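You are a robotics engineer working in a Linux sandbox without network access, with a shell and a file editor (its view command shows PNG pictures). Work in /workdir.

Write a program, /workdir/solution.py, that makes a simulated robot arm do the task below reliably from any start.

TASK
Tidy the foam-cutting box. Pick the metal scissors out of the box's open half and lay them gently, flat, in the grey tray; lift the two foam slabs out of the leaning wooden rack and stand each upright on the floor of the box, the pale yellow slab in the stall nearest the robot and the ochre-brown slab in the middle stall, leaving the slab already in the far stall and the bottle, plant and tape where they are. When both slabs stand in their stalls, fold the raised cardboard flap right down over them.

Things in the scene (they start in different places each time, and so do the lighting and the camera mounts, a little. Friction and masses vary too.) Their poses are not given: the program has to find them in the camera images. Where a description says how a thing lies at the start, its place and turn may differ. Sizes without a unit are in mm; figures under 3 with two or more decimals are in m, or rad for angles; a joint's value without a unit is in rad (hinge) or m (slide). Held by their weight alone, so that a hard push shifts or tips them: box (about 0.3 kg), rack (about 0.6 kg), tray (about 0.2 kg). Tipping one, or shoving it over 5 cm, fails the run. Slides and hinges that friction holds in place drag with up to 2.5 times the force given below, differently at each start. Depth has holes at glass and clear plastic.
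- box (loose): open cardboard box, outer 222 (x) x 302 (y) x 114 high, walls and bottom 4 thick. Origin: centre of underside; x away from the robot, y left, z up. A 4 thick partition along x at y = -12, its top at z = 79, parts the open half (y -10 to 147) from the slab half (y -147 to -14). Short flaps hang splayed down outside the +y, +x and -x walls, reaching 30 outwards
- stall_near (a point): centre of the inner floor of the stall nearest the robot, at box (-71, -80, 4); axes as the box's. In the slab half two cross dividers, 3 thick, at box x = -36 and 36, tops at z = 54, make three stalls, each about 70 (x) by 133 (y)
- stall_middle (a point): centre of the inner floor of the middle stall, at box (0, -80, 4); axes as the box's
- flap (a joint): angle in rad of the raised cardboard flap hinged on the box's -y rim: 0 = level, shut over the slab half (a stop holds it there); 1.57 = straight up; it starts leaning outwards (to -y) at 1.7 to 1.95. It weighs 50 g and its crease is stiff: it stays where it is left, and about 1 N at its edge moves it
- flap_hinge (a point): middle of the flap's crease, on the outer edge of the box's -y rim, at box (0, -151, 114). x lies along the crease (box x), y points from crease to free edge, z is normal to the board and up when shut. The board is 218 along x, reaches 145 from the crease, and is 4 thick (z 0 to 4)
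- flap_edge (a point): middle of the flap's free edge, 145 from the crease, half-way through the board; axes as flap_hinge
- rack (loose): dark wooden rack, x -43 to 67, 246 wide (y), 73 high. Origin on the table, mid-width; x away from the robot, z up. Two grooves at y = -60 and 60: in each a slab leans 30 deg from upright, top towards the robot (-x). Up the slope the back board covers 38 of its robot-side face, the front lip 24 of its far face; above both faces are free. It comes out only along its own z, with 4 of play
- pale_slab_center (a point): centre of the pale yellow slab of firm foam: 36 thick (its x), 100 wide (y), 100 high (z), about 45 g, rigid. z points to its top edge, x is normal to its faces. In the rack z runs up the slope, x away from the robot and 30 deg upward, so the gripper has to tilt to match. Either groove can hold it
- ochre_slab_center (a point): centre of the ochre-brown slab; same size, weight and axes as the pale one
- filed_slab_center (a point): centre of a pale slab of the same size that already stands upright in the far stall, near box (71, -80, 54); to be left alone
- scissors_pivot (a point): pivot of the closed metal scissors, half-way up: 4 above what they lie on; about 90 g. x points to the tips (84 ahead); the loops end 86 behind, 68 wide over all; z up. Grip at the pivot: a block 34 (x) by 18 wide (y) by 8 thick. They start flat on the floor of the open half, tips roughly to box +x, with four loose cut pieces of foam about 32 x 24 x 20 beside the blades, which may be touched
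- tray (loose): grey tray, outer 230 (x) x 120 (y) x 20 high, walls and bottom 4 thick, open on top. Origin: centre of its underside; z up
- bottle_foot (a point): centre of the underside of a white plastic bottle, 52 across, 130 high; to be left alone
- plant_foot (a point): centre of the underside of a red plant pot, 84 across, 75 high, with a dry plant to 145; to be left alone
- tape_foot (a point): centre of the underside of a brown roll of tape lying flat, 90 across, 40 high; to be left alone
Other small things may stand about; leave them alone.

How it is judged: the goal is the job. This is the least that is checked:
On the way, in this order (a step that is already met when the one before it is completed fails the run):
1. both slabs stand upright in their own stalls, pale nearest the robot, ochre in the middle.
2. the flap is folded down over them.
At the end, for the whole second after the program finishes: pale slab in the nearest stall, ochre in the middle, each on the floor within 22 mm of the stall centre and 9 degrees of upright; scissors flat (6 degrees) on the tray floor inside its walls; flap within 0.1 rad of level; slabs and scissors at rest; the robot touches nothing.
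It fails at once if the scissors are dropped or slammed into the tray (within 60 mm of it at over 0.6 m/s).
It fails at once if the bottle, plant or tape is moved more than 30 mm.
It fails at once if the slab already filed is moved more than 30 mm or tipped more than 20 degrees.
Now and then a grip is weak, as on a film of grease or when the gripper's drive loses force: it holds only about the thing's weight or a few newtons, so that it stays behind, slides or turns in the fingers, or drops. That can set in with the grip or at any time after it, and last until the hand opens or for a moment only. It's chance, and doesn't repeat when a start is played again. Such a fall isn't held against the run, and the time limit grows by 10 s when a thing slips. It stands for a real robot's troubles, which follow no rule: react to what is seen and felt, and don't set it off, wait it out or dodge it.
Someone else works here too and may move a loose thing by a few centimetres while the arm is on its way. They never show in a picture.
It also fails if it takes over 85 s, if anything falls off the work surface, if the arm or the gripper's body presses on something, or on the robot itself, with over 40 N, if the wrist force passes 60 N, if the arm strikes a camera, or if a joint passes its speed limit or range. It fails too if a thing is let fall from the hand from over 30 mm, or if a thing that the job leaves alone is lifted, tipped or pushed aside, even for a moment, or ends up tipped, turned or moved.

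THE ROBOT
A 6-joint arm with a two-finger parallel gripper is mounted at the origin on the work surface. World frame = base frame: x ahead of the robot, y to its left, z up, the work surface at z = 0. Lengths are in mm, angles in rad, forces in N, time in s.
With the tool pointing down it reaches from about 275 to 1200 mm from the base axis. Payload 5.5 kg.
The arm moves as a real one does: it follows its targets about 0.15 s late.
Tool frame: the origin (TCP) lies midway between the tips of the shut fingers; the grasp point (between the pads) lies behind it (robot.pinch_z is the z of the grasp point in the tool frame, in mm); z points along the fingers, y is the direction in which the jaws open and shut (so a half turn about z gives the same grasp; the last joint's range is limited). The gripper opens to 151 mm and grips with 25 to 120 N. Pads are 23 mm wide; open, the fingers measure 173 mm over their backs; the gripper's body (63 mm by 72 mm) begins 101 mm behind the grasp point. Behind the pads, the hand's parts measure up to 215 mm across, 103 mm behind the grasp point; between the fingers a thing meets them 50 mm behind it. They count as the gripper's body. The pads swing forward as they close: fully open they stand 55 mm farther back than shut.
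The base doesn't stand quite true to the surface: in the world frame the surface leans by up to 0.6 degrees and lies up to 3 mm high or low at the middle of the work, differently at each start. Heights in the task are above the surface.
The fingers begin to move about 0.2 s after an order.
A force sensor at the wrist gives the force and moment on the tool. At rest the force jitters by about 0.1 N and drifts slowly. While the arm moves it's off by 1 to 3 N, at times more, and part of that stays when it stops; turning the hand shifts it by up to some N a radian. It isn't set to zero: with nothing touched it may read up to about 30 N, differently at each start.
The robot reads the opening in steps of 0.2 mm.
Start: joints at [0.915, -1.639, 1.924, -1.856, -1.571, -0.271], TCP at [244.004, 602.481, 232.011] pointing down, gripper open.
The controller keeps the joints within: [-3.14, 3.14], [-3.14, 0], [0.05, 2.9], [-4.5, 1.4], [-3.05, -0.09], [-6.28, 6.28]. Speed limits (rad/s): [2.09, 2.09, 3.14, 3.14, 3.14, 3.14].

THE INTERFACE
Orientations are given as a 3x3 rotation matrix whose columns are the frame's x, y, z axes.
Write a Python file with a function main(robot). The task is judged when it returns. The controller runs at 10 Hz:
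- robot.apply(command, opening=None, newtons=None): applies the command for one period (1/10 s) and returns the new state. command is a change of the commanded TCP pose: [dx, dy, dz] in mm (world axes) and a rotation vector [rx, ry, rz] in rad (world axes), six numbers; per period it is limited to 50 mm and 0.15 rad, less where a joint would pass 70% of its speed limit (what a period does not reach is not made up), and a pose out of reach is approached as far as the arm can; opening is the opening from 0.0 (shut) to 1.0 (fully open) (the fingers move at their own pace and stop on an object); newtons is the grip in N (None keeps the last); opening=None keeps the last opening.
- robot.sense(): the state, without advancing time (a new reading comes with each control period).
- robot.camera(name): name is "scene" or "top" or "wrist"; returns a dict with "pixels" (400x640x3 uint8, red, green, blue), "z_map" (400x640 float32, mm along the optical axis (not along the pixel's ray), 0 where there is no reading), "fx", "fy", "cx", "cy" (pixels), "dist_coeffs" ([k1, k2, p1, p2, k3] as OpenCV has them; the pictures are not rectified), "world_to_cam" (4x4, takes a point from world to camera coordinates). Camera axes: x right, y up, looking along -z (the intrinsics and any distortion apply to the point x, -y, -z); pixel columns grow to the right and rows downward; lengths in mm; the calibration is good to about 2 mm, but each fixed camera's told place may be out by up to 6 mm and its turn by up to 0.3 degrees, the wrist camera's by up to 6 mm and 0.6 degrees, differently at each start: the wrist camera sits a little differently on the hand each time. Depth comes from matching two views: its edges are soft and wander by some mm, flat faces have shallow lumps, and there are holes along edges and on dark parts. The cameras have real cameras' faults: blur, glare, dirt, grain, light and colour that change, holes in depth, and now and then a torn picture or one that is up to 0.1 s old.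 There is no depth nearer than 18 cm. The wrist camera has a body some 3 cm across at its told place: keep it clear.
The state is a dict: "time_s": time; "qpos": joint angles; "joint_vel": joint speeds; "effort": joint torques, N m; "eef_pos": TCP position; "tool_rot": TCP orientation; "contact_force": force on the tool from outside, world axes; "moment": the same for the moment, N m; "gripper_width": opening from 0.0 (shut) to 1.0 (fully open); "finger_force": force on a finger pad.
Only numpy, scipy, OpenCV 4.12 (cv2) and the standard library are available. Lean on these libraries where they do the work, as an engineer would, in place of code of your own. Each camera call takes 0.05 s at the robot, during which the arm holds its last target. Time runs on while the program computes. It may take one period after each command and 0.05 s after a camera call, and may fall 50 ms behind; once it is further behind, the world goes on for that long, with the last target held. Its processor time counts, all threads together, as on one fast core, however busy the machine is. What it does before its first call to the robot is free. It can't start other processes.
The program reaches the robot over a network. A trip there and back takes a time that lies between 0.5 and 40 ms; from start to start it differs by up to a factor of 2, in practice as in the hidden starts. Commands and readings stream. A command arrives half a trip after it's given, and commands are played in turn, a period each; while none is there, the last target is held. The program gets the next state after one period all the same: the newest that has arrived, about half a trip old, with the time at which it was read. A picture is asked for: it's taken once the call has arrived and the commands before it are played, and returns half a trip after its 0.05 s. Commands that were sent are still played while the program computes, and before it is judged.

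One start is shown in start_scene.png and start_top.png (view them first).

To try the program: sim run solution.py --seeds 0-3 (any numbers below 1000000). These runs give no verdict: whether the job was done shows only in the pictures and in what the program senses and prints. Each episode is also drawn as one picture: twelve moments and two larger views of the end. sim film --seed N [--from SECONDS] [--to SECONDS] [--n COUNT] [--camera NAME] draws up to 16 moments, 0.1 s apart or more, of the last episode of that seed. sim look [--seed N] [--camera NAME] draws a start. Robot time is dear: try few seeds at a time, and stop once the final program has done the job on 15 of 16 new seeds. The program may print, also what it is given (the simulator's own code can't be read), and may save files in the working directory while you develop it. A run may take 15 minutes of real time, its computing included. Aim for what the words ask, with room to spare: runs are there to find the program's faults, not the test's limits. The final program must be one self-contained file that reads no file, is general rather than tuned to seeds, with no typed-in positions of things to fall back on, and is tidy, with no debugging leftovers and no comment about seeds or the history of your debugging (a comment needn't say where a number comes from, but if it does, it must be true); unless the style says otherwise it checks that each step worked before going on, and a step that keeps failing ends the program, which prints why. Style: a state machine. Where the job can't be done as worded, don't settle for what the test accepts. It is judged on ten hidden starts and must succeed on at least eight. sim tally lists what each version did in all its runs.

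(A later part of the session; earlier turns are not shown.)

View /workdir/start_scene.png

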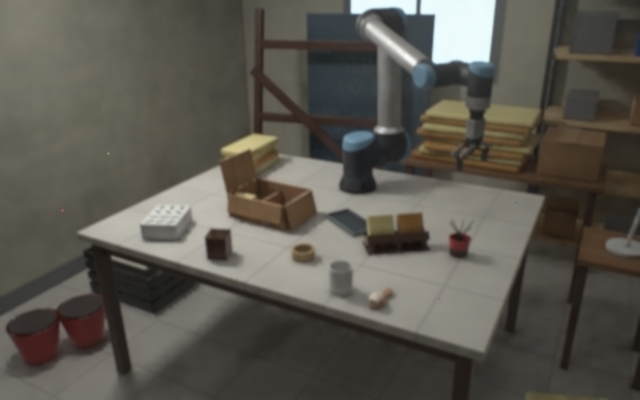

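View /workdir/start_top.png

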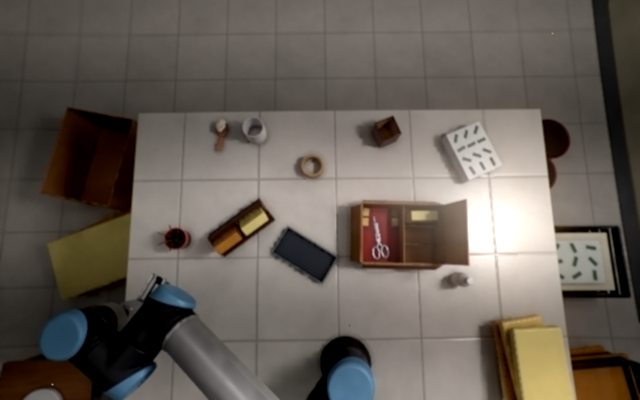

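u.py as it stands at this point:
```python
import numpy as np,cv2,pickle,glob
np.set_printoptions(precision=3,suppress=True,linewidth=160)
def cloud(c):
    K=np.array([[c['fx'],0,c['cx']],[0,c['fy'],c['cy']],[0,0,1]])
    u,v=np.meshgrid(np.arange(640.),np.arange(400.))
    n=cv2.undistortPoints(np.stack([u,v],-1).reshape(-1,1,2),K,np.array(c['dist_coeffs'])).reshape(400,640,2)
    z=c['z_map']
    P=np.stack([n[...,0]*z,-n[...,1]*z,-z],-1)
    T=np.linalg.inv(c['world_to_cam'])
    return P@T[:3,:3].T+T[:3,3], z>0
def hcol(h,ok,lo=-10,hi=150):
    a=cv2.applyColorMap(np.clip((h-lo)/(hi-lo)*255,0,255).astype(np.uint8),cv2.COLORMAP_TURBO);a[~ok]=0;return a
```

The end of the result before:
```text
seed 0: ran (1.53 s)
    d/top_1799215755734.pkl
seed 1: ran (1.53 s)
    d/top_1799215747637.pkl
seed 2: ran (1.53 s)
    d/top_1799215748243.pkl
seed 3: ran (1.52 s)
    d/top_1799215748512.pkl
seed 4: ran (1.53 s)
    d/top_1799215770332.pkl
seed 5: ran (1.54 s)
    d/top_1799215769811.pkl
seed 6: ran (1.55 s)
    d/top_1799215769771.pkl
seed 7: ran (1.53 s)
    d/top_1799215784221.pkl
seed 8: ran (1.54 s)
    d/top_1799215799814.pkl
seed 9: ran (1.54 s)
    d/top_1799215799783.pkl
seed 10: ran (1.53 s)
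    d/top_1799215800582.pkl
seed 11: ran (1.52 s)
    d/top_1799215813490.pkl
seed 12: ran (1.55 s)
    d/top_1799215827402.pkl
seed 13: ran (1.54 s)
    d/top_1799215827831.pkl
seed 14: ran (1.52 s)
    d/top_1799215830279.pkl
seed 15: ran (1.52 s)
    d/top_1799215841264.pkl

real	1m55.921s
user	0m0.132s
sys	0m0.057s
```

```bash
cd /workdir; i=0; for n in 755734 747637 748243 748512 770332 769811 769771 784221 799814 799783 800582 813490 827402 827831 830279 841264; do mv d/top_1799215$n.pkl d/top$i.pkl; i=$((i+1)); done
python3 -c "
from u import *
o=[]
for i in range(16):
    c=pickle.load(open(f'd/top{i}.pkl','rb'))[0]
    o.append(cv2.resize(c['pixels'][125:305,160:500,::-1],None,fx=1.4,fy=1.4))
cv2.imwrite('m.png',np.vstack([np.hstack(o[i:i+4]) for i in range(0,16,4)]))"
```

View /workdir/m.png

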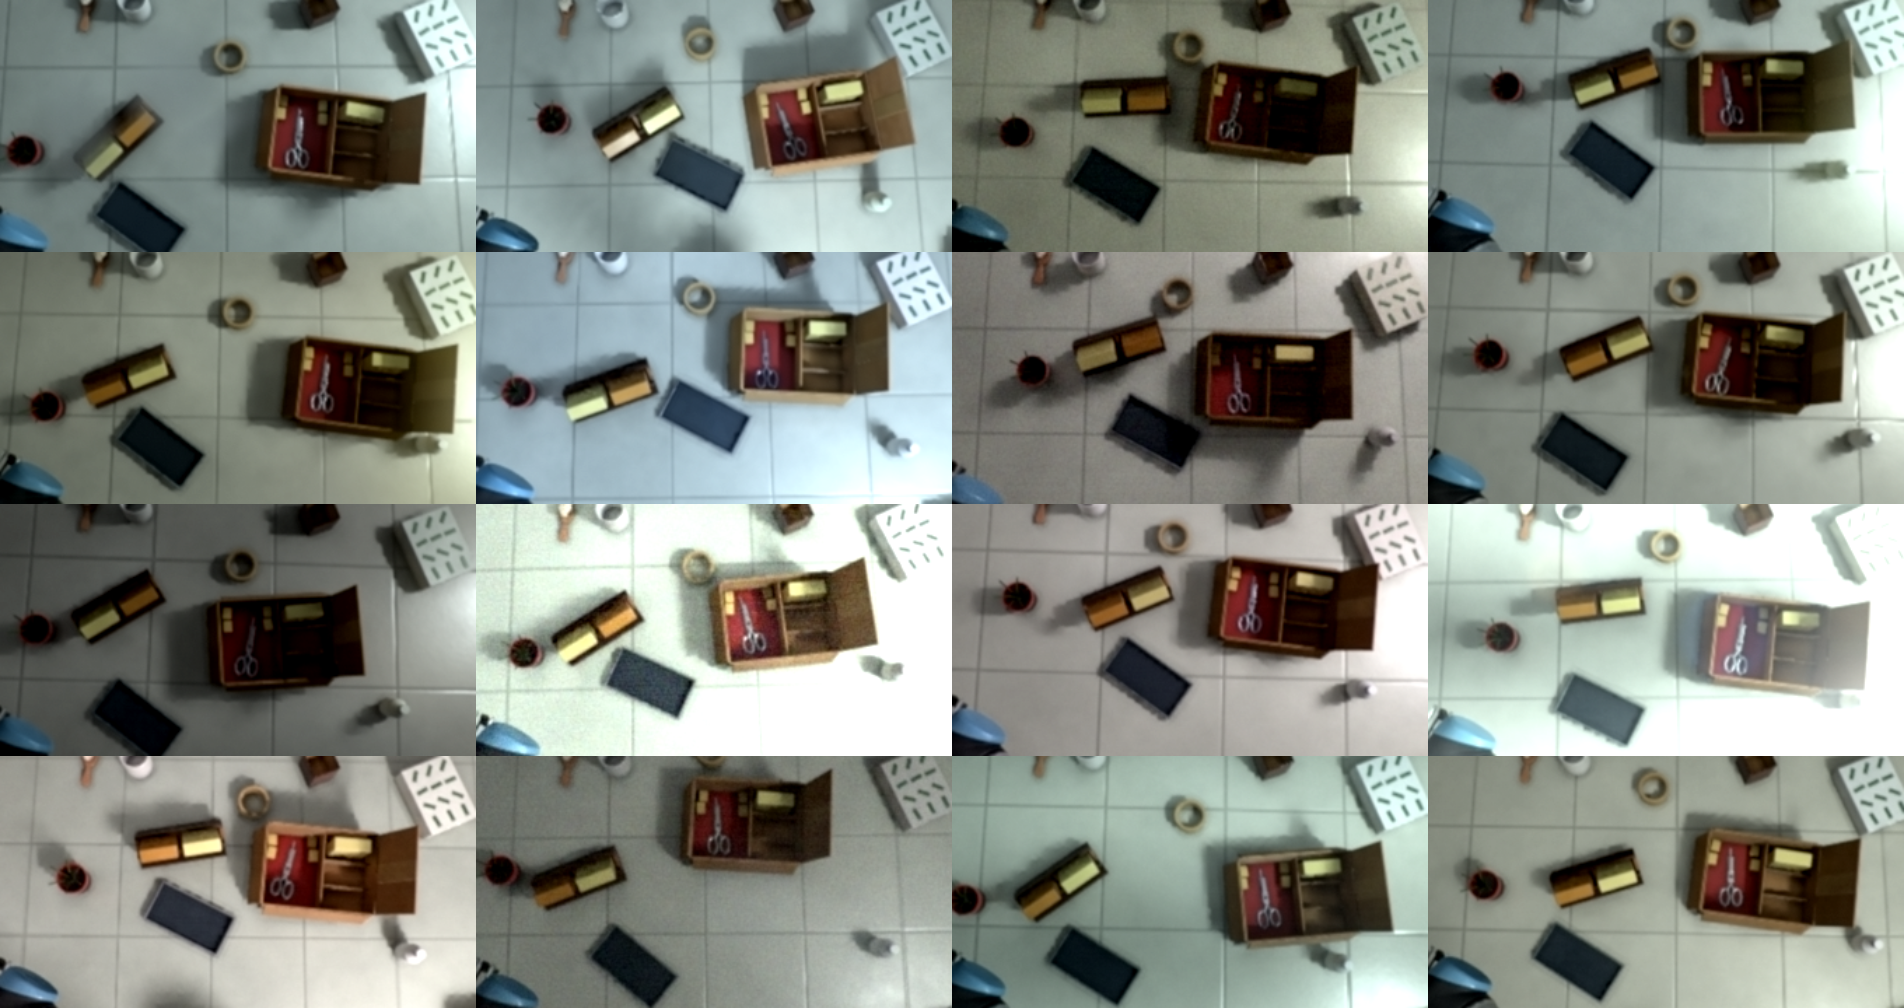

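```bash
cd /workdir; cat > a_base.py <<'E'
"""Tidy the foam-cutting box: scissors to the tray, two slabs to their stalls, flap shut.

The top camera gives rough places. The wrist camera, calibrated against the fingertips,
measures each thing just before the hand acts on it. A state machine (class Job) runs the steps.
Lengths are in mm, angles in rad, forces in N; a pose is a 4x4 matrix.
"""
from functools import lru_cache

import cv2
import numpy as np
from scipy.spatial.transform import Rotation

cv2.setNumThreads(1)


class Failure(Exception):
    """A step cannot be done; the text says why."""


# ---------------------------------------------------------------- geometry

def pose(x=0.0, y=0.0, z=0.0, yaw=0.0, pitch=0.0, roll=0.0):
    T = np.eye(4)
    T[:3, :3] = Rotation.from_euler('ZYX', [yaw, pitch, roll]).as_matrix()
    T[:3, 3] = x, y, z
    return T


def carry(T, points):
    return np.asarray(points) @ T[:3, :3].T + T[:3, 3]


def local(T, points):
    return (np.asarray(points) - T[:3, 3]) @ T[:3, :3]


def yaw_of(T):
    return np.arctan2(T[1, 0], T[0, 0])


def wrap(angle, period=2 * np.pi):
    return (angle + period / 2) % period - period / 2


def raised(T, dz):
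    return pose(z=dz) @ T


def at_height(T, z):
    return raised(T, z - T[2, 3])


def hand_down(position, yaw):
    """Tool pose pointing down, the camera's side (tool x) towards the given heading."""
    return pose(*position, yaw=yaw, roll=np.pi)


def offset(A, B):
    """Shift and rotation vector, in world axes, that take pose A to pose B."""
    turn = Rotation.from_matrix(B[:3, :3] @ A[:3, :3].T).as_rotvec()
    return np.concatenate([B[:3, 3] - A[:3, 3], turn])


def displaced(T, change):
    out = np.eye(4)
    out[:3, :3] = Rotation.from_rotvec(change[3:]).as_matrix() @ T[:3, :3]
    out[:3, 3] = T[:3, 3] + change[:3]
    return out


def gap(A, B):
    return np.linalg.norm(A[:3, 3] - B[:3, 3])


def within(points, low, high):
    return np.all((points > low) & (points < high), axis=-1)


def thinned(points, count):
    return points[::max(1, len(points) // count)]


# ---------------------------------------------------------------- shapes of the things

class Shape:
    """A union of blocks, each given as (pose of its centre, size)."""

    def __init__(self, *blocks):
        self.frames = np.array([frame for frame, _ in blocks])
        self.halves = np.array([size for _, size in blocks], float) / 2

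    def distance(self, points):
        """Signed distance to the surface, and the outward normal, for points in the shape's frame."""
        turns = self.frames[:, :3, :3]
        inner = (points[None] - self.frames[:, None, :3, 3]) @ turns
        excess = np.abs(inner) - self.halves[:, None]
        beyond = np.maximum(excess, 0)
        distances = np.linalg.norm(beyond, axis=2) + np.minimum(excess.max(2), 0)
        block, index = distances.argmin(0), np.arange(len(points))
        distance, normal = distances[block, index], beyond[block, index]
        inside = distance <= 0
        normal[inside] = np.eye(3)[excess[block, index][inside].argmax(1)]
        normal *= np.sign(inner[block, index]) / np.linalg.norm(normal, axis=1, keepdims=True)
        return distance, np.einsum('nij,nj->ni', turns[block], normal)

    def relief(self, reach):
        """Height of the shape as seen from above, 1 mm a cell, rows along x."""
        heights = np.zeros((2 * reach + 1, 2 * reach + 1), np.float32)
        for frame, half in zip(self.frames, self.halves):
            axes = [np.linspace(-h, h, int(3 * h) + 2) for h in half]
            for axis in range(3):
                faces = axes[:axis] + [axes[axis][[0, -1]]] + axes[axis + 1:]
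                skin = carry(frame, np.stack(np.meshgrid(*faces), -1).reshape(-1, 3))
                cells = np.rint(skin[:, :2]).astype(int) + reach
                np.maximum.at(heights, (cells[:, 0], cells[:, 1]), skin[:, 2])
        return heights


def open_box(x, y, z):
    """The floor and the four walls, 4 thick, of a box of that outer size."""
    return [(pose(z=2), (x, y, 4)),
            *[(pose(x=s * (x / 2 - 2), z=z / 2), (4, y, z)) for s in (-1, 1)],
            *[(pose(y=s * (y / 2 - 2), z=z / 2), (x, 4, z)) for s in (-1, 1)]]


SLAB_SIZE = (36, 100, 100)
SLAB = Shape((pose(), SLAB_SIZE))
SLAB_LEAN = np.radians(30)
BOX = Shape(*open_box(222, 302, 114),
            (pose(y=-12, z=39.5), (214, 4, 79)),
            *[(pose(x, -80, 27), (3, 133, 54)) for x in (-36, 36)])
TRAY = Shape(*open_box(230, 120, 20))
RACK = Shape((pose(x=12, z=20), (110, 246, 40)),
             *[(pose(-8, y, 70, pitch=-SLAB_LEAN), SLAB_SIZE) for y in (-60, 60)])


# ---------------------------------------------------------------- pictures

@lru_cache
def pixel_rays(fx, fy, cx, cy, distortion):
    """For each pixel, the point of its ray at depth 1, in the camera's frame."""
    matrix = np.array([[fx, 0, cx], [0, fy, cy], [0, 0, 1]])
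    pixels = np.stack(np.meshgrid(np.arange(640.0), np.arange(400.0)), -1)
    flat = cv2.undistortPoints(pixels.reshape(-1, 1, 2), matrix, np.array(distortion)).reshape(400, 640, 2)
    return np.dstack([flat[..., 0], -flat[..., 1], -np.ones((400, 640))]).astype(np.float32)


class View:
    """One picture, with its depth turned into world points."""

    def __init__(self, shot, correction=np.eye(4)):
        self.lens = (shot['fx'], shot['fy'], shot['cx'], shot['cy'], tuple(shot['dist_coeffs']))
        self.camera = np.linalg.inv(shot['world_to_cam']) @ correction
        self.rgb = shot['pixels']
        depth = shot['z_map']
        self.valid = depth > 0
        self.cloud = cv2.transform(pixel_rays(*self.lens) * depth[..., None], self.camera[:3])
        kernel = np.ones((3, 3), np.uint8)
        step = cv2.dilate(depth, kernel) - cv2.erode(np.where(self.valid, depth, np.float32(1e4)), kernel)
        self.smooth = self.valid & (step < 0.04 * depth)

    def points(self, stride=2, smooth=True):
        """World points and their colours; if smooth, without the smeared ones on depth edges."""
        keep = (self.smooth if smooth else self.valid)[::stride, ::stride]
        return self.cloud[::stride, ::stride][keep], self.rgb[::stride, ::stride][keep]

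    def pixels_of(self, points):
        """Where world points show in the picture; far outside it for those out of sight."""
        fx, fy, cx, cy, (k1, k2, _, _, k3) = self.lens
        seen = local(self.camera, points)
        depth = np.maximum(-seen[..., 2], 1)
        x, y = seen[..., 0] / depth, -seen[..., 1] / depth
        r2 = np.minimum(x * x + y * y, 1)
        scale = 1 + r2 * (k1 + r2 * (k2 + r2 * k3))
        return np.stack([fx * x * scale + cx, fy * y * scale + cy], -1).astype(np.float32)


class Grid:
    """Square cells in the x-y plane of a frame, rows along x."""

    def __init__(self, frame, reach_x, reach_y, cell):
        self.frame, self.cell = frame, cell
        self.middle = np.array([int(reach_x / cell), int(reach_y / cell)])
        self.size = tuple(2 * self.middle + 1)
        self.xy = (np.stack(np.indices(self.size), -1) - self.middle) * float(cell)

    def heights(self, points):
        """The highest point in each cell, and which cells have a point."""
        points = local(self.frame, points)
        cells = np.rint(points[:, :2] / self.cell).astype(int) + self.middle
        keep = within(cells, -1, self.size)
        heights = np.full(self.size[0] * self.size[1], -np.inf)
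        np.maximum.at(heights, cells[keep, 0] * self.size[1] + cells[keep, 1], points[keep, 2])
        seen = np.isfinite(heights)
        return np.where(seen, heights, 0).reshape(self.size), seen.reshape(self.size)

    def drape(self, view, image):
        """An image of that view as it falls on the grid's plane; zero where it doesn't."""
        plane = carry(self.frame, np.dstack([self.xy, np.zeros(self.size)]))
        return cv2.remap(image, view.pixels_of(plane), None, cv2.INTER_LINEAR)

    def search(self, layers, stencils, yaws):
        """The pose at which the stencils (1 mm a cell) correlate best with the layers, and its score."""
        centre = (len(stencils[0]) - 1) / 2
        half = int(centre / self.cell)
        stencils = [cv2.blur(np.float32(s), (int(self.cell) | 1,) * 2) for s in stencils]
        layers = [cv2.copyMakeBorder(np.float32(layer), *[half] * 4, cv2.BORDER_CONSTANT) for layer in layers]
        best = (-np.inf, None)
        for yaw in yaws:
            warp = cv2.getRotationMatrix2D((centre, centre), np.degrees(yaw), 1 / self.cell)
            warp[:, 2] += half - centre
            score = sum(cv2.matchTemplate(layer, cv2.warpAffine(s, warp, (2 * half + 1,) * 2), cv2.TM_CCORR)
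                        for layer, s in zip(layers, stencils))
            _, top, _, (column, row) = cv2.minMaxLoc(score)
            if top > best[0]:
                best = (top, self.frame @ pose(*self.xy[row, column], yaw=yaw))
        return best[1], best[0] * self.cell ** 2


def rectangle(reach, x0, x1, y0, y1):
    """A stencil that is 1 inside the rectangle."""
    x, y = np.ogrid[-reach:reach + 1, -reach:reach + 1]
    return np.float32((x >= x0) & (x <= x1) & (y >= y0) & (y <= y1))


def relief_stencils(shape, reach, footprint):
    """Stencils that score 1 - (height error / 45 mm)^2 over the footprint; see match_relief."""
    heights = cv2.blur(cv2.dilate(shape.relief(reach), np.ones((7, 7), np.uint8)), (7, 7)) / 45
    mask = rectangle(reach, *footprint)
    return [mask * (1 - heights ** 2), mask * 2 * heights, -mask]


def match_relief(grid, points, stencils, yaws):
    heights, seen = grid.heights(points)
    heights = np.clip(heights, 0, 135) / 45
    return grid.search([seen, heights, heights ** 2], stencils, yaws)


BOX_STENCILS = relief_stencils(BOX, 205, (-115, 115, -151, 155))
RACK_STENCILS = relief_stencils(RACK, 175, (-75, 85, -145, 145))
TRAY_INSIDE = rectangle(160, -115, 115, -60, 60)
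TRAY_AROUND = rectangle(160, -135, 135, -80, 80) - TRAY_INSIDE


def fit_plane(points, height, bands):
    """Coefficients of z = a x + b y + c through the points near the given height."""
    design = np.column_stack([points[:, :2], np.ones(len(points))])
    plane = np.array([0, 0, height], float)
    for band in bands:
        near = np.abs(points[:, 2] - design @ plane) < band
        if near.sum() < 50:
            raise Failure('the work surface is not seen')
        plane = np.linalg.lstsq(design[near], points[near, 2], rcond=None)[0]
    return plane


def survey(view):
    """Rough poses of the box, the rack and the tray from the top camera."""
    grid = Grid(pose(x=650), 450, 700, 6)
    points = view.points(1, smooth=False)[0]
    points = points[within(local(grid.frame, points), (-450, -700, -40), (450, 700, 300))]
    plane = fit_plane(thinned(points, 5000), 0, (25, 12, 8))
    points[:, 2] -= points[:, :2] @ plane[:2] + plane[2]
    box, box_score = match_relief(grid, points, BOX_STENCILS, np.radians(np.arange(-40, 41, 5)))
    apart = ~within(local(box, points), (-145, -230, -50), (145, 185, 300))
    rack, rack_score = match_relief(grid, points[apart], RACK_STENCILS, np.radians(np.arange(-70, 71, 7)))
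    tall = cv2.dilate(np.uint8(grid.heights(points)[0] > 35), np.ones((3, 3), np.uint8)) > 0
    table = grid.heights(points)[1] & ~tall
    grey = np.log(grid.drape(view, cv2.cvtColor(view.rgb, cv2.COLOR_RGB2GRAY)) + 8.0)
    dark = np.clip(cv2.morphologyEx(grey, cv2.MORPH_BLACKHAT, np.ones((31, 31), np.uint8)), 0, 1)
    contrast = TRAY_INSIDE / TRAY_INSIDE.sum() - TRAY_AROUND / TRAY_AROUND.sum()
    tray, tray_score = grid.search([dark * table, tall], [contrast, -TRAY_INSIDE / TRAY_INSIDE.sum()],
                                   np.radians(np.arange(-30, 150, 7.5)))
    return box, rack, tray, (box_score, rack_score, tray_score)
E
cat > t1.py <<'E'
from u import *
from a_base import *
import time
o=[]
for i in range(16):
    c=pickle.load(open(f'd/top{i}.pkl','rb'))[0]
    t=time.process_time();v=View(c);b,r,tr,sc=survey(v);t=time.process_time()-t
    print(i,[(T[:2,3].round(),round(np.degrees(yaw_of(T)))) for T in(b,r,tr)],np.array(sc),round(t,2))
    im=c['pixels'][...,::-1].copy()
    for T,(x,y,z) in((b,(111,151,114)),(r,(50,123,70)),(tr,(115,60,10))):
        cv2.polylines(im,[v.pixels_of(carry(T,[[x,y,z],[-x,y,z],[-x,-y,z],[x,-y,z]])).round().astype(np.int32)],True,(0,255,0))
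    o.append(cv2.resize(im[125:325,160:500],None,fx=1.2,fy=1.2))
cv2.imwrite('m.png',np.vstack([np.hstack(o[i:i+4]) for i in range(0,16,4)]))
E
python3 t1.py
```

View /workdir/m.png

```text
0 [(array([ 290., -162.]), -5), (array([518., 390.]), 42), (array([290., 330.]), 53)] [32295.324 36501.75      0.589] 1.38
1 [(array([ 548., -210.]), 5), (array([560., 282.]), 28), (array([416., 114.]), 60)] [32052.858 35703.308     0.689] 1.37
2 [(array([ 596., -150.]), -5), (array([632., 240.]), 7), (array([386., 264.]), 60)] [29456.604 35574.082     0.557] 1.17
3 [(array([ 296., -558.]), 0), (array([662., 228.]), 21), (array([428., 240.]), 53)] [30325.638 36729.624     0.636] 1.19
4 [(array([ 296., -288.]), 0), (array([554., 384.]), 21), (array([356., 294.]), 53)] [33216.508 35964.396     0.586] 0.98
5 [(array([ 596., -168.]), -5), (array([506., 348.]), 21), (array([434.,  84.]), 60)] [32757.372 35589.463     0.754] 0.96
6 [(array([ 548., -144.]), 0), (array([644., 252.]), 21), (array([392., 150.]), 53)] [28415.47  35574.346     0.45 ] 0.96
7 [(array([ 596., -150.]), -5), (array([626., 246.]), 21), (array([338., 306.]), 60)] [31203.308 35761.562     0.522] 0.99
8 [(array([290., -84.]), 5), (array([602., 384.]), 35), (array([290., 318.]), 53)] [33907.988 34738.295     0.602] 0.98
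9 [(array([ 578., -114.]), 5), (array([572., 396.]), 28), (array([416., 246.]), 68)] [35114.291 34114.896     0.74 ] 0.97
10 [(array([ 596., -192.]), -5), (array([608., 228.]), 21), (array([386., 168.]), 53)] [31384.529 35864.165     0.649] 1.04
11 [(array([ 500., -204.]), -10), (array([626., 264.]), 7), (array([320., 264.]), 68)] [32190.759 33368.581     0.629] 0.8
12 [(array([ 572., -162.]), -5), (array([656., 216.]), 7), (array([446., 192.]), 60)] [33510.92  35719.585     0.689] 1.0
13 [(array([704., -24.]), -5), (array([554., 456.]), 21), (array([308., 300.]), 53)] [29781.879 33945.319     0.678] 0.97
14 [(array([ 488., -228.]), 5), (array([512., 420.]), 35), (array([290., 324.]), 60)] [31392.782 34511.889     0.644] 1.0
15 [(array([ 302., -306.]), 0), (array([542., 276.]), 14), (array([308., 324.]), 60)] [32830.752 35584.014     0.775] 1.02
```

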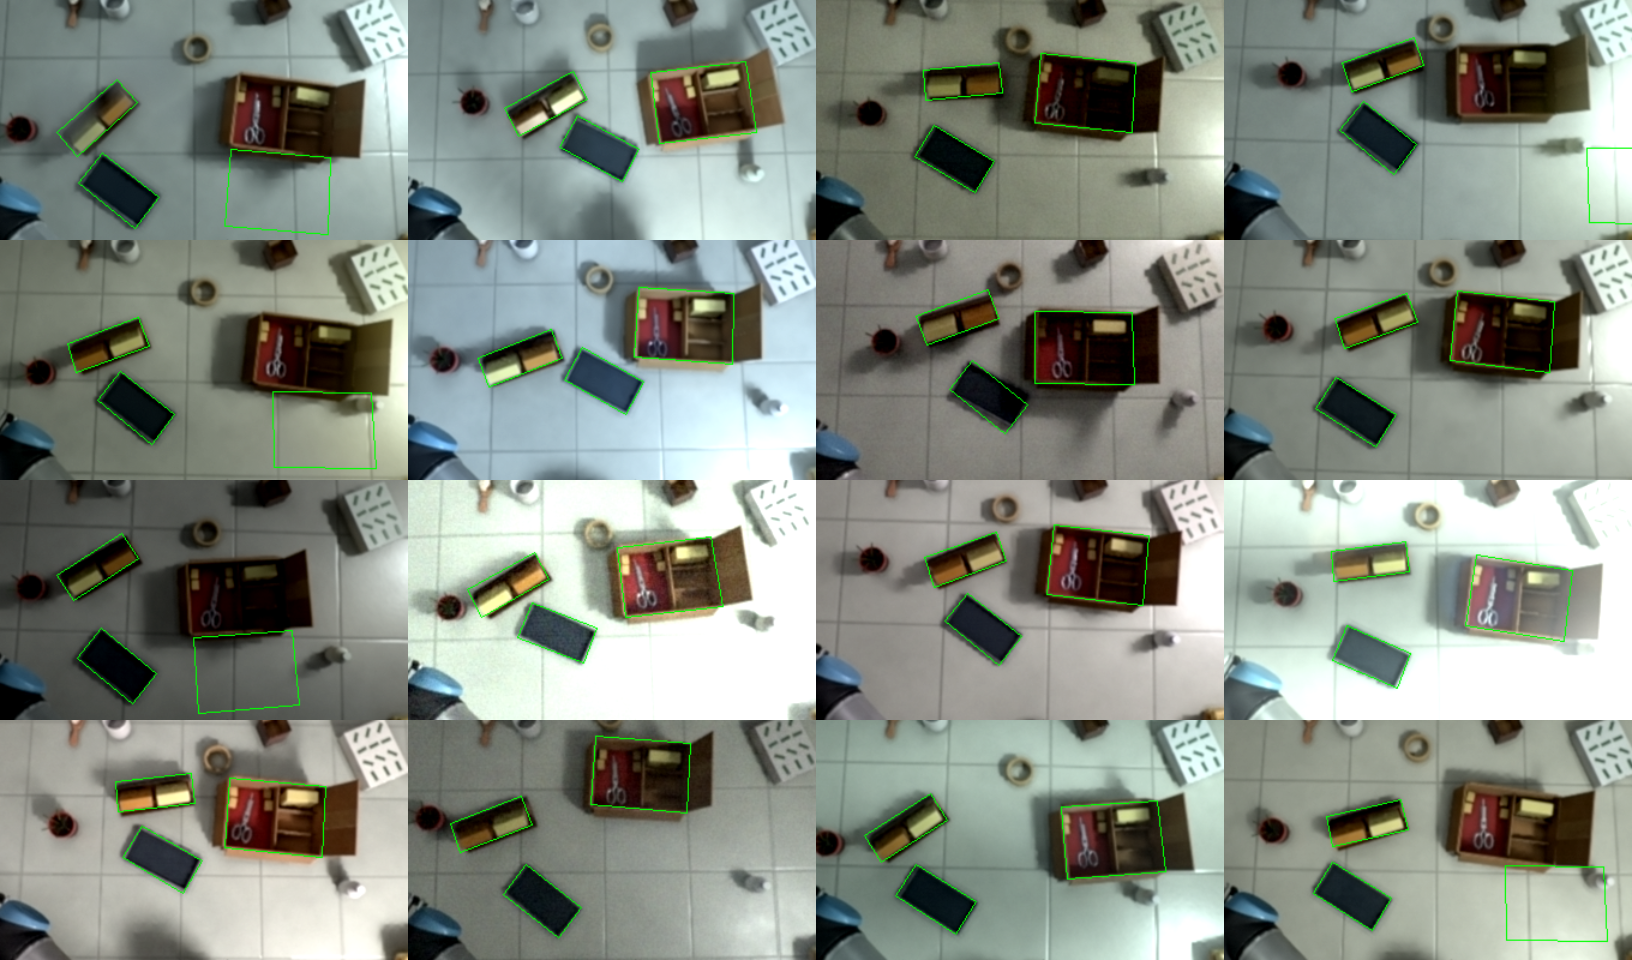

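```bash
cd /workdir; python3 - <<'E'
s=open('a_base.py').read()
a=s.index('def relief_stencils');b=s.index('TRAY_INSIDE =')
s=s[:a]+'''def relief_stencils(shape, reach, footprint):
    """Stencils for match_relief: they reward height where the shape has it and punish it elsewhere."""
    heights = np.minimum(shape.relief(reach), RELIEF_TOP) / RELIEF_TOP
    heights = cv2.blur(cv2.dilate(heights, np.ones((9, 9), np.uint8)), (7, 7))
    mask = rectangle(reach, *footprint)
    return [-mask * heights ** 2, 2 * mask * heights, -0.5 * mask]


def match_relief(grid, points, stencils, yaws):
    heights, seen = grid.heights(points)
    heights = np.clip(heights / RELIEF_TOP, 0, 1)
    return grid.search([seen, heights, heights ** 2], stencils, yaws)


RELIEF_TOP = 120
BOX_STENCILS = relief_stencils(BOX, 200, (-115, 115, -155, 155))
RACK_STENCILS = relief_stencils(RACK, 170, (-75, 85, -145, 145))
'''+s[b:]
s=s.replace("450, 700, 6)","450, 700, 8)").replace("np.ones((31, 31), np.uint8)","np.ones((23, 23), np.uint8)").replace("np.arange(-40, 41, 5)","np.arange(-36, 37, 6)").replace("np.arange(-70, 71, 7)","np.arange(-70, 71, 10)").replace("150, 7.5","150, 10")
s=s.replace("(3, 133, 54)) for x in (-36, 36)])","(3, 133, 54)) for x in (-36, 36)],\n            (pose(71, -80, 54), SLAB_SIZE))")
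open('a_base.py','w').write(s)
E
python3 t1.py
cat > b_arm.py <<'E'


# ---------------------------------------------------------------- the arm

PERIOD = 0.1
FULL_OPENING = 151.0
TRAVEL_SPEED = 430.0
TURN_SPEED = 1.1


class Arm:
    """Smooth Cartesian moves on top of the robot's incremental commands."""

    def __init__(self, robot):
        self.robot = robot
        self.state = robot.sense()
        self.target = self.pose
        self.opening, self.newtons = None, None

    @property
    def pose(self):
        T = np.eye(4)
        T[:3, :3], T[:3, 3] = self.state['tool_rot'], self.state['eef_pos']
        return T

    @property
    def width(self):
        return self.state['gripper_width'] * FULL_OPENING

    @property
    def force(self):
        return np.asarray(self.state['contact_force'])

    def set_fingers(self, width, newtons=None):
        self.opening, self.newtons = width / FULL_OPENING, newtons

    def step(self, goal):
        self.state = self.robot.apply(offset(self.target, goal), self.opening, self.newtons)
        self.target = goal

    def hold(self, periods):
        for _ in range(periods):
            self.step(self.target)

    def settle(self):
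        """Wait until the arm stands still, and make up what the controller left out."""
        for _ in range(12):
            self.hold(1)
            if np.abs(self.state['joint_vel']).max() < 0.015:
                miss = offset(self.pose, self.target)
                if np.linalg.norm(miss[:3]) < 1.5 and np.linalg.norm(miss[3:]) < 0.01:
                    return
                self.hold(2)
                goal, self.target = self.target, self.pose
                self.move(goal, speed=100)

    def path(self, goals, speed):
        """One pose a period along straight lines through the goals, the corners rounded."""
        knots = [np.zeros(6)] + [offset(self.target, goal) for goal in goals]
        legs = np.diff(knots, axis=0)
        durations = np.maximum(np.linalg.norm(legs[:, :3], axis=1) / speed,
                               np.linalg.norm(legs[:, 3:], axis=1) / TURN_SPEED) + 1e-6
        times = np.concatenate([[0], np.cumsum(durations)])
        ticks = np.linspace(0, times[-1], int(np.ceil(times[-1] / PERIOD)) + 1)
        window = np.array([1, 2, 2, 1]) / 6 if np.max(speed) > 200 else np.array([1, 1]) / 2
        steps = [np.convolve(np.diff(np.interp(ticks, times, axis)), window) for axis in np.transpose(knots)]
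        return [displaced(self.target, change) for change in np.cumsum(steps, axis=1).T]

    def move(self, *goals, speed=TRAVEL_SPEED, until=None):
        """Follow the goals, at one speed or one for each; True if the condition stopped the move."""
        for goal in self.path(goals, np.asarray(speed)):
            self.step(goal)
            if until and until():
                return True
        return False
E
cat > rec.py <<'E'

import pickle as _pk, time as _tm
class _Rec:
    def __init__(s,r): s.r=r; s.shots=[]; s.states=[]; s.pinch_z=r.pinch_z; s.last=None; s.notes=[]
    def sense(s): s.last=s.r.sense(); return s.last
    def apply(s,c,o=None,n=None):
        s.last=s.r.apply(c,o,n); s.states.append((dict(s.last),np.array(c),o)); return s.last
    def camera(s,n):
        c=s.r.camera(n); s.shots.append((n,c,dict(s.last) if s.last else None)); return c
_main=main
def main(robot):
    r=_Rec(robot); n='d/r_%d.pkl'%(_tm.time()*1e6); print('REC',n)
    try: _main(r)
    finally: _pk.dump((r.shots,r.states),open(n,'wb'))
E
cat > go.sh <<'E'
#!/bin/bash
# usage: go.sh program seeds tag
cat $1 rec.py > run_$3.py
sim run run_$3.py --seeds $2 > log_$3.txt 2>&1
python3 - <<P
import re,os
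s=None
for l in open('log_$3.txt'):
    m=re.match(r'seed (\d+):',l)
    if m: s=m[1]
    m=re.search(r'REC (\S+)',l)
    if m and os.path.exists(m[1]): os.rename(m[1],f'd/$3_{s}.pkl')
P
grep -v REC log_$3.txt
E
chmod +x go.sh
cat > c_probe.py <<'E'

def main(robot):
    arm=Arm(robot); arm.set_fingers(0,40)
    box,rack,tray,sc=survey(View(robot.camera('top')))
    def look():
        arm.settle(); robot.camera('wrist')
    yb=yaw_of(box)
    arm.move(hand_down(carry(tray,(0,0,200)),yaw_of(tray))); look()
    arm.set_fingers(40)
    arm.move(hand_down(carry(box,(20,65,240)),yb)); look()
    arm.move(hand_down(carry(box,(20,65,150)),yb)); look()
    arm.set_fingers(56)
    arm.move(hand_down(carry(box,(0,0,230)),yb+.8),hand_down(carry(box,(-35,-60,220)),yb+np.pi/2)); look()
    sl=rack@pose(-8,60,70,pitch=-SLAB_LEAN)
    arm.move(sl@hand_down((0,0,150),np.pi/2)); look()
    sl=rack@pose(-8,-60,70,pitch=-SLAB_LEAN)
    arm.move(sl@hand_down((0,0,100),np.pi/2)); look()
E
cat a_base.py b_arm.py c_probe.py > p2.py; ./go.sh p2.py 8-11 v
```

```text
0 [(array([ 514., -192.]), -6), (array([514., 392.]), 40), (array([290., 328.]), 60)] [4946.141 5683.091    0.614] 0.98
1 [(array([ 546., -208.]), 6), (array([554., 288.]), 30), (array([410., 112.]), 60)] [5327.617 5936.168    0.678] 0.84
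2 [(array([ 594., -152.]), -6), (array([634., 240.]), 0), (array([386., 264.]), 60)] [6032.482 5666.02     0.606] 0.79
3 [(array([ 610., -160.]), 0), (array([658., 232.]), 20), (array([426., 240.]), 60)] [5617.854 5698.413    0.641] 0.85
4 [(array([ 530., -248.]), -6), (array([554., 384.]), 20), (array([354., 296.]), 50)] [5389.868 6377.334    0.584] 0.88
5 [(array([ 594., -168.]), -6), (array([506., 352.]), 20), (array([434.,  88.]), 60)] [5452.601 5939.735    0.753] 0.85
6 [(array([ 546., -144.]), 0), (array([642., 248.]), 20), (array([394., 152.]), 50)] [4724.408 5851.915    0.472] 0.92
7 [(array([ 594., -152.]), -6), (array([626., 248.]), 20), (array([338., 304.]), 60)] [5817.485 5667.62     0.545] 1.09
8 [(array([514., -56.]), 6), (array([602., 384.]), 30), (array([290., 320.]), 60)] [4445.491 5511.614    0.609] 0.82
9 [(array([ 578., -112.]), 6), (array([578., 392.]), 30), (array([418., 248.]), 60)] [5226.13  5558.787    0.721] 0.78
10 [(array([ 594., -192.]), -6), (array([610., 224.]), 20), (array([386., 168.]), 60)] [5703.389 5898.718    0.643] 0.81
11 [(array([ 498., -200.]), -6), (array([626., 264.]), 10), (array([322., 264.]), 60)] [5326.29  5430.859    0.62 ] 0.75
12 [(array([ 578., -160.]), -6), (array([658., 216.]), 10), (array([450., 192.]), 60)] [5478.229 6077.276    0.689] 0.78
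13 [(array([698., -24.]), -6), (array([554., 456.]), 20), (array([306., 296.]), 50)] [4638.766 6148.047    0.689] 0.94
14 [(array([ 490., -232.]), 6), (array([514., 424.]), 40), (array([290., 328.]), 60)] [5570.22  5604.244    0.659] 0.86
15 [(array([ 538., -176.]), -6), (array([538., 280.]), 20), (array([306., 328.]), 60)] [6038.143 5921.443    0.762] 0.88
seed 8: ran (10.73 s)
  peaks (forces smoothed over 0.04 s; joint_speed as a share of its limit): {'wrist_N': 2.45, 'joint_speed': 0.43}
  printed:
seed 9: ran (11.22 s, 0.08 s of it while the program computed)
  peaks (forces smoothed over 0.04 s; joint_speed as a share of its limit): {'wrist_N': 2.41, 'joint_speed': 0.44}
  printed:
seed 10: ran (11.21 s)
  peaks (forces smoothed over 0.04 s; joint_speed as a share of its limit): {'wrist_N': 2.52, 'joint_speed': 0.48}
  printed:
seed 11: ran (11.33 s)
  peaks (forces smoothed over 0.04 s; joint_speed as a share of its limit): {'wrist_N': 2.42, 'joint_speed': 0.49}
  printed:
seed 8 drawn, picture: /workdir/pics/film_21_8.png
seed 9 drawn, picture: /workdir/pics/film_21_9.png
seed 10 drawn, picture: /workdir/pics/film_21_10.png
seed 11 drawn, picture: /workdir/pics/film_21_11.png
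4 run
```

```bash
cd /workdir; cat >> u.py <<'E'
def load(n): return pickle.load(open(f'd/{n}.pkl','rb'))
def tile(o,n):
    o=list(o)
    while len(o)%n:o.append(o[0]*0)
    return np.vstack([np.hstack(o[i:i+n]) for i in range(0,len(o),n)])
def tcp(s):
    T=np.eye(4);T[:3,:3]=s['tool_rot'];T[:3,3]=s['eef_pos'];return T
E
python3 -c "
from u import *
for s in (8,11):
  sh,st=load(f'v_{s}');o=[]
  for n,c,_ in sh[1:]:
    P,ok=cloud(c);o+=[c['pixels'][...,::-1],hcol(P[...,2],ok,-5,130)]
  cv2.imwrite(f'm{s}.png',cv2.resize(tile(o,4),None,fx=.78,fy=.78))
print([round(s[0]['time_s'],2) for s in st[:5]])
"
```

View /workdir/m8.png

View /workdir/m11.png

```text
[0.16, 0.26, 0.36, 0.46, 0.56]
```

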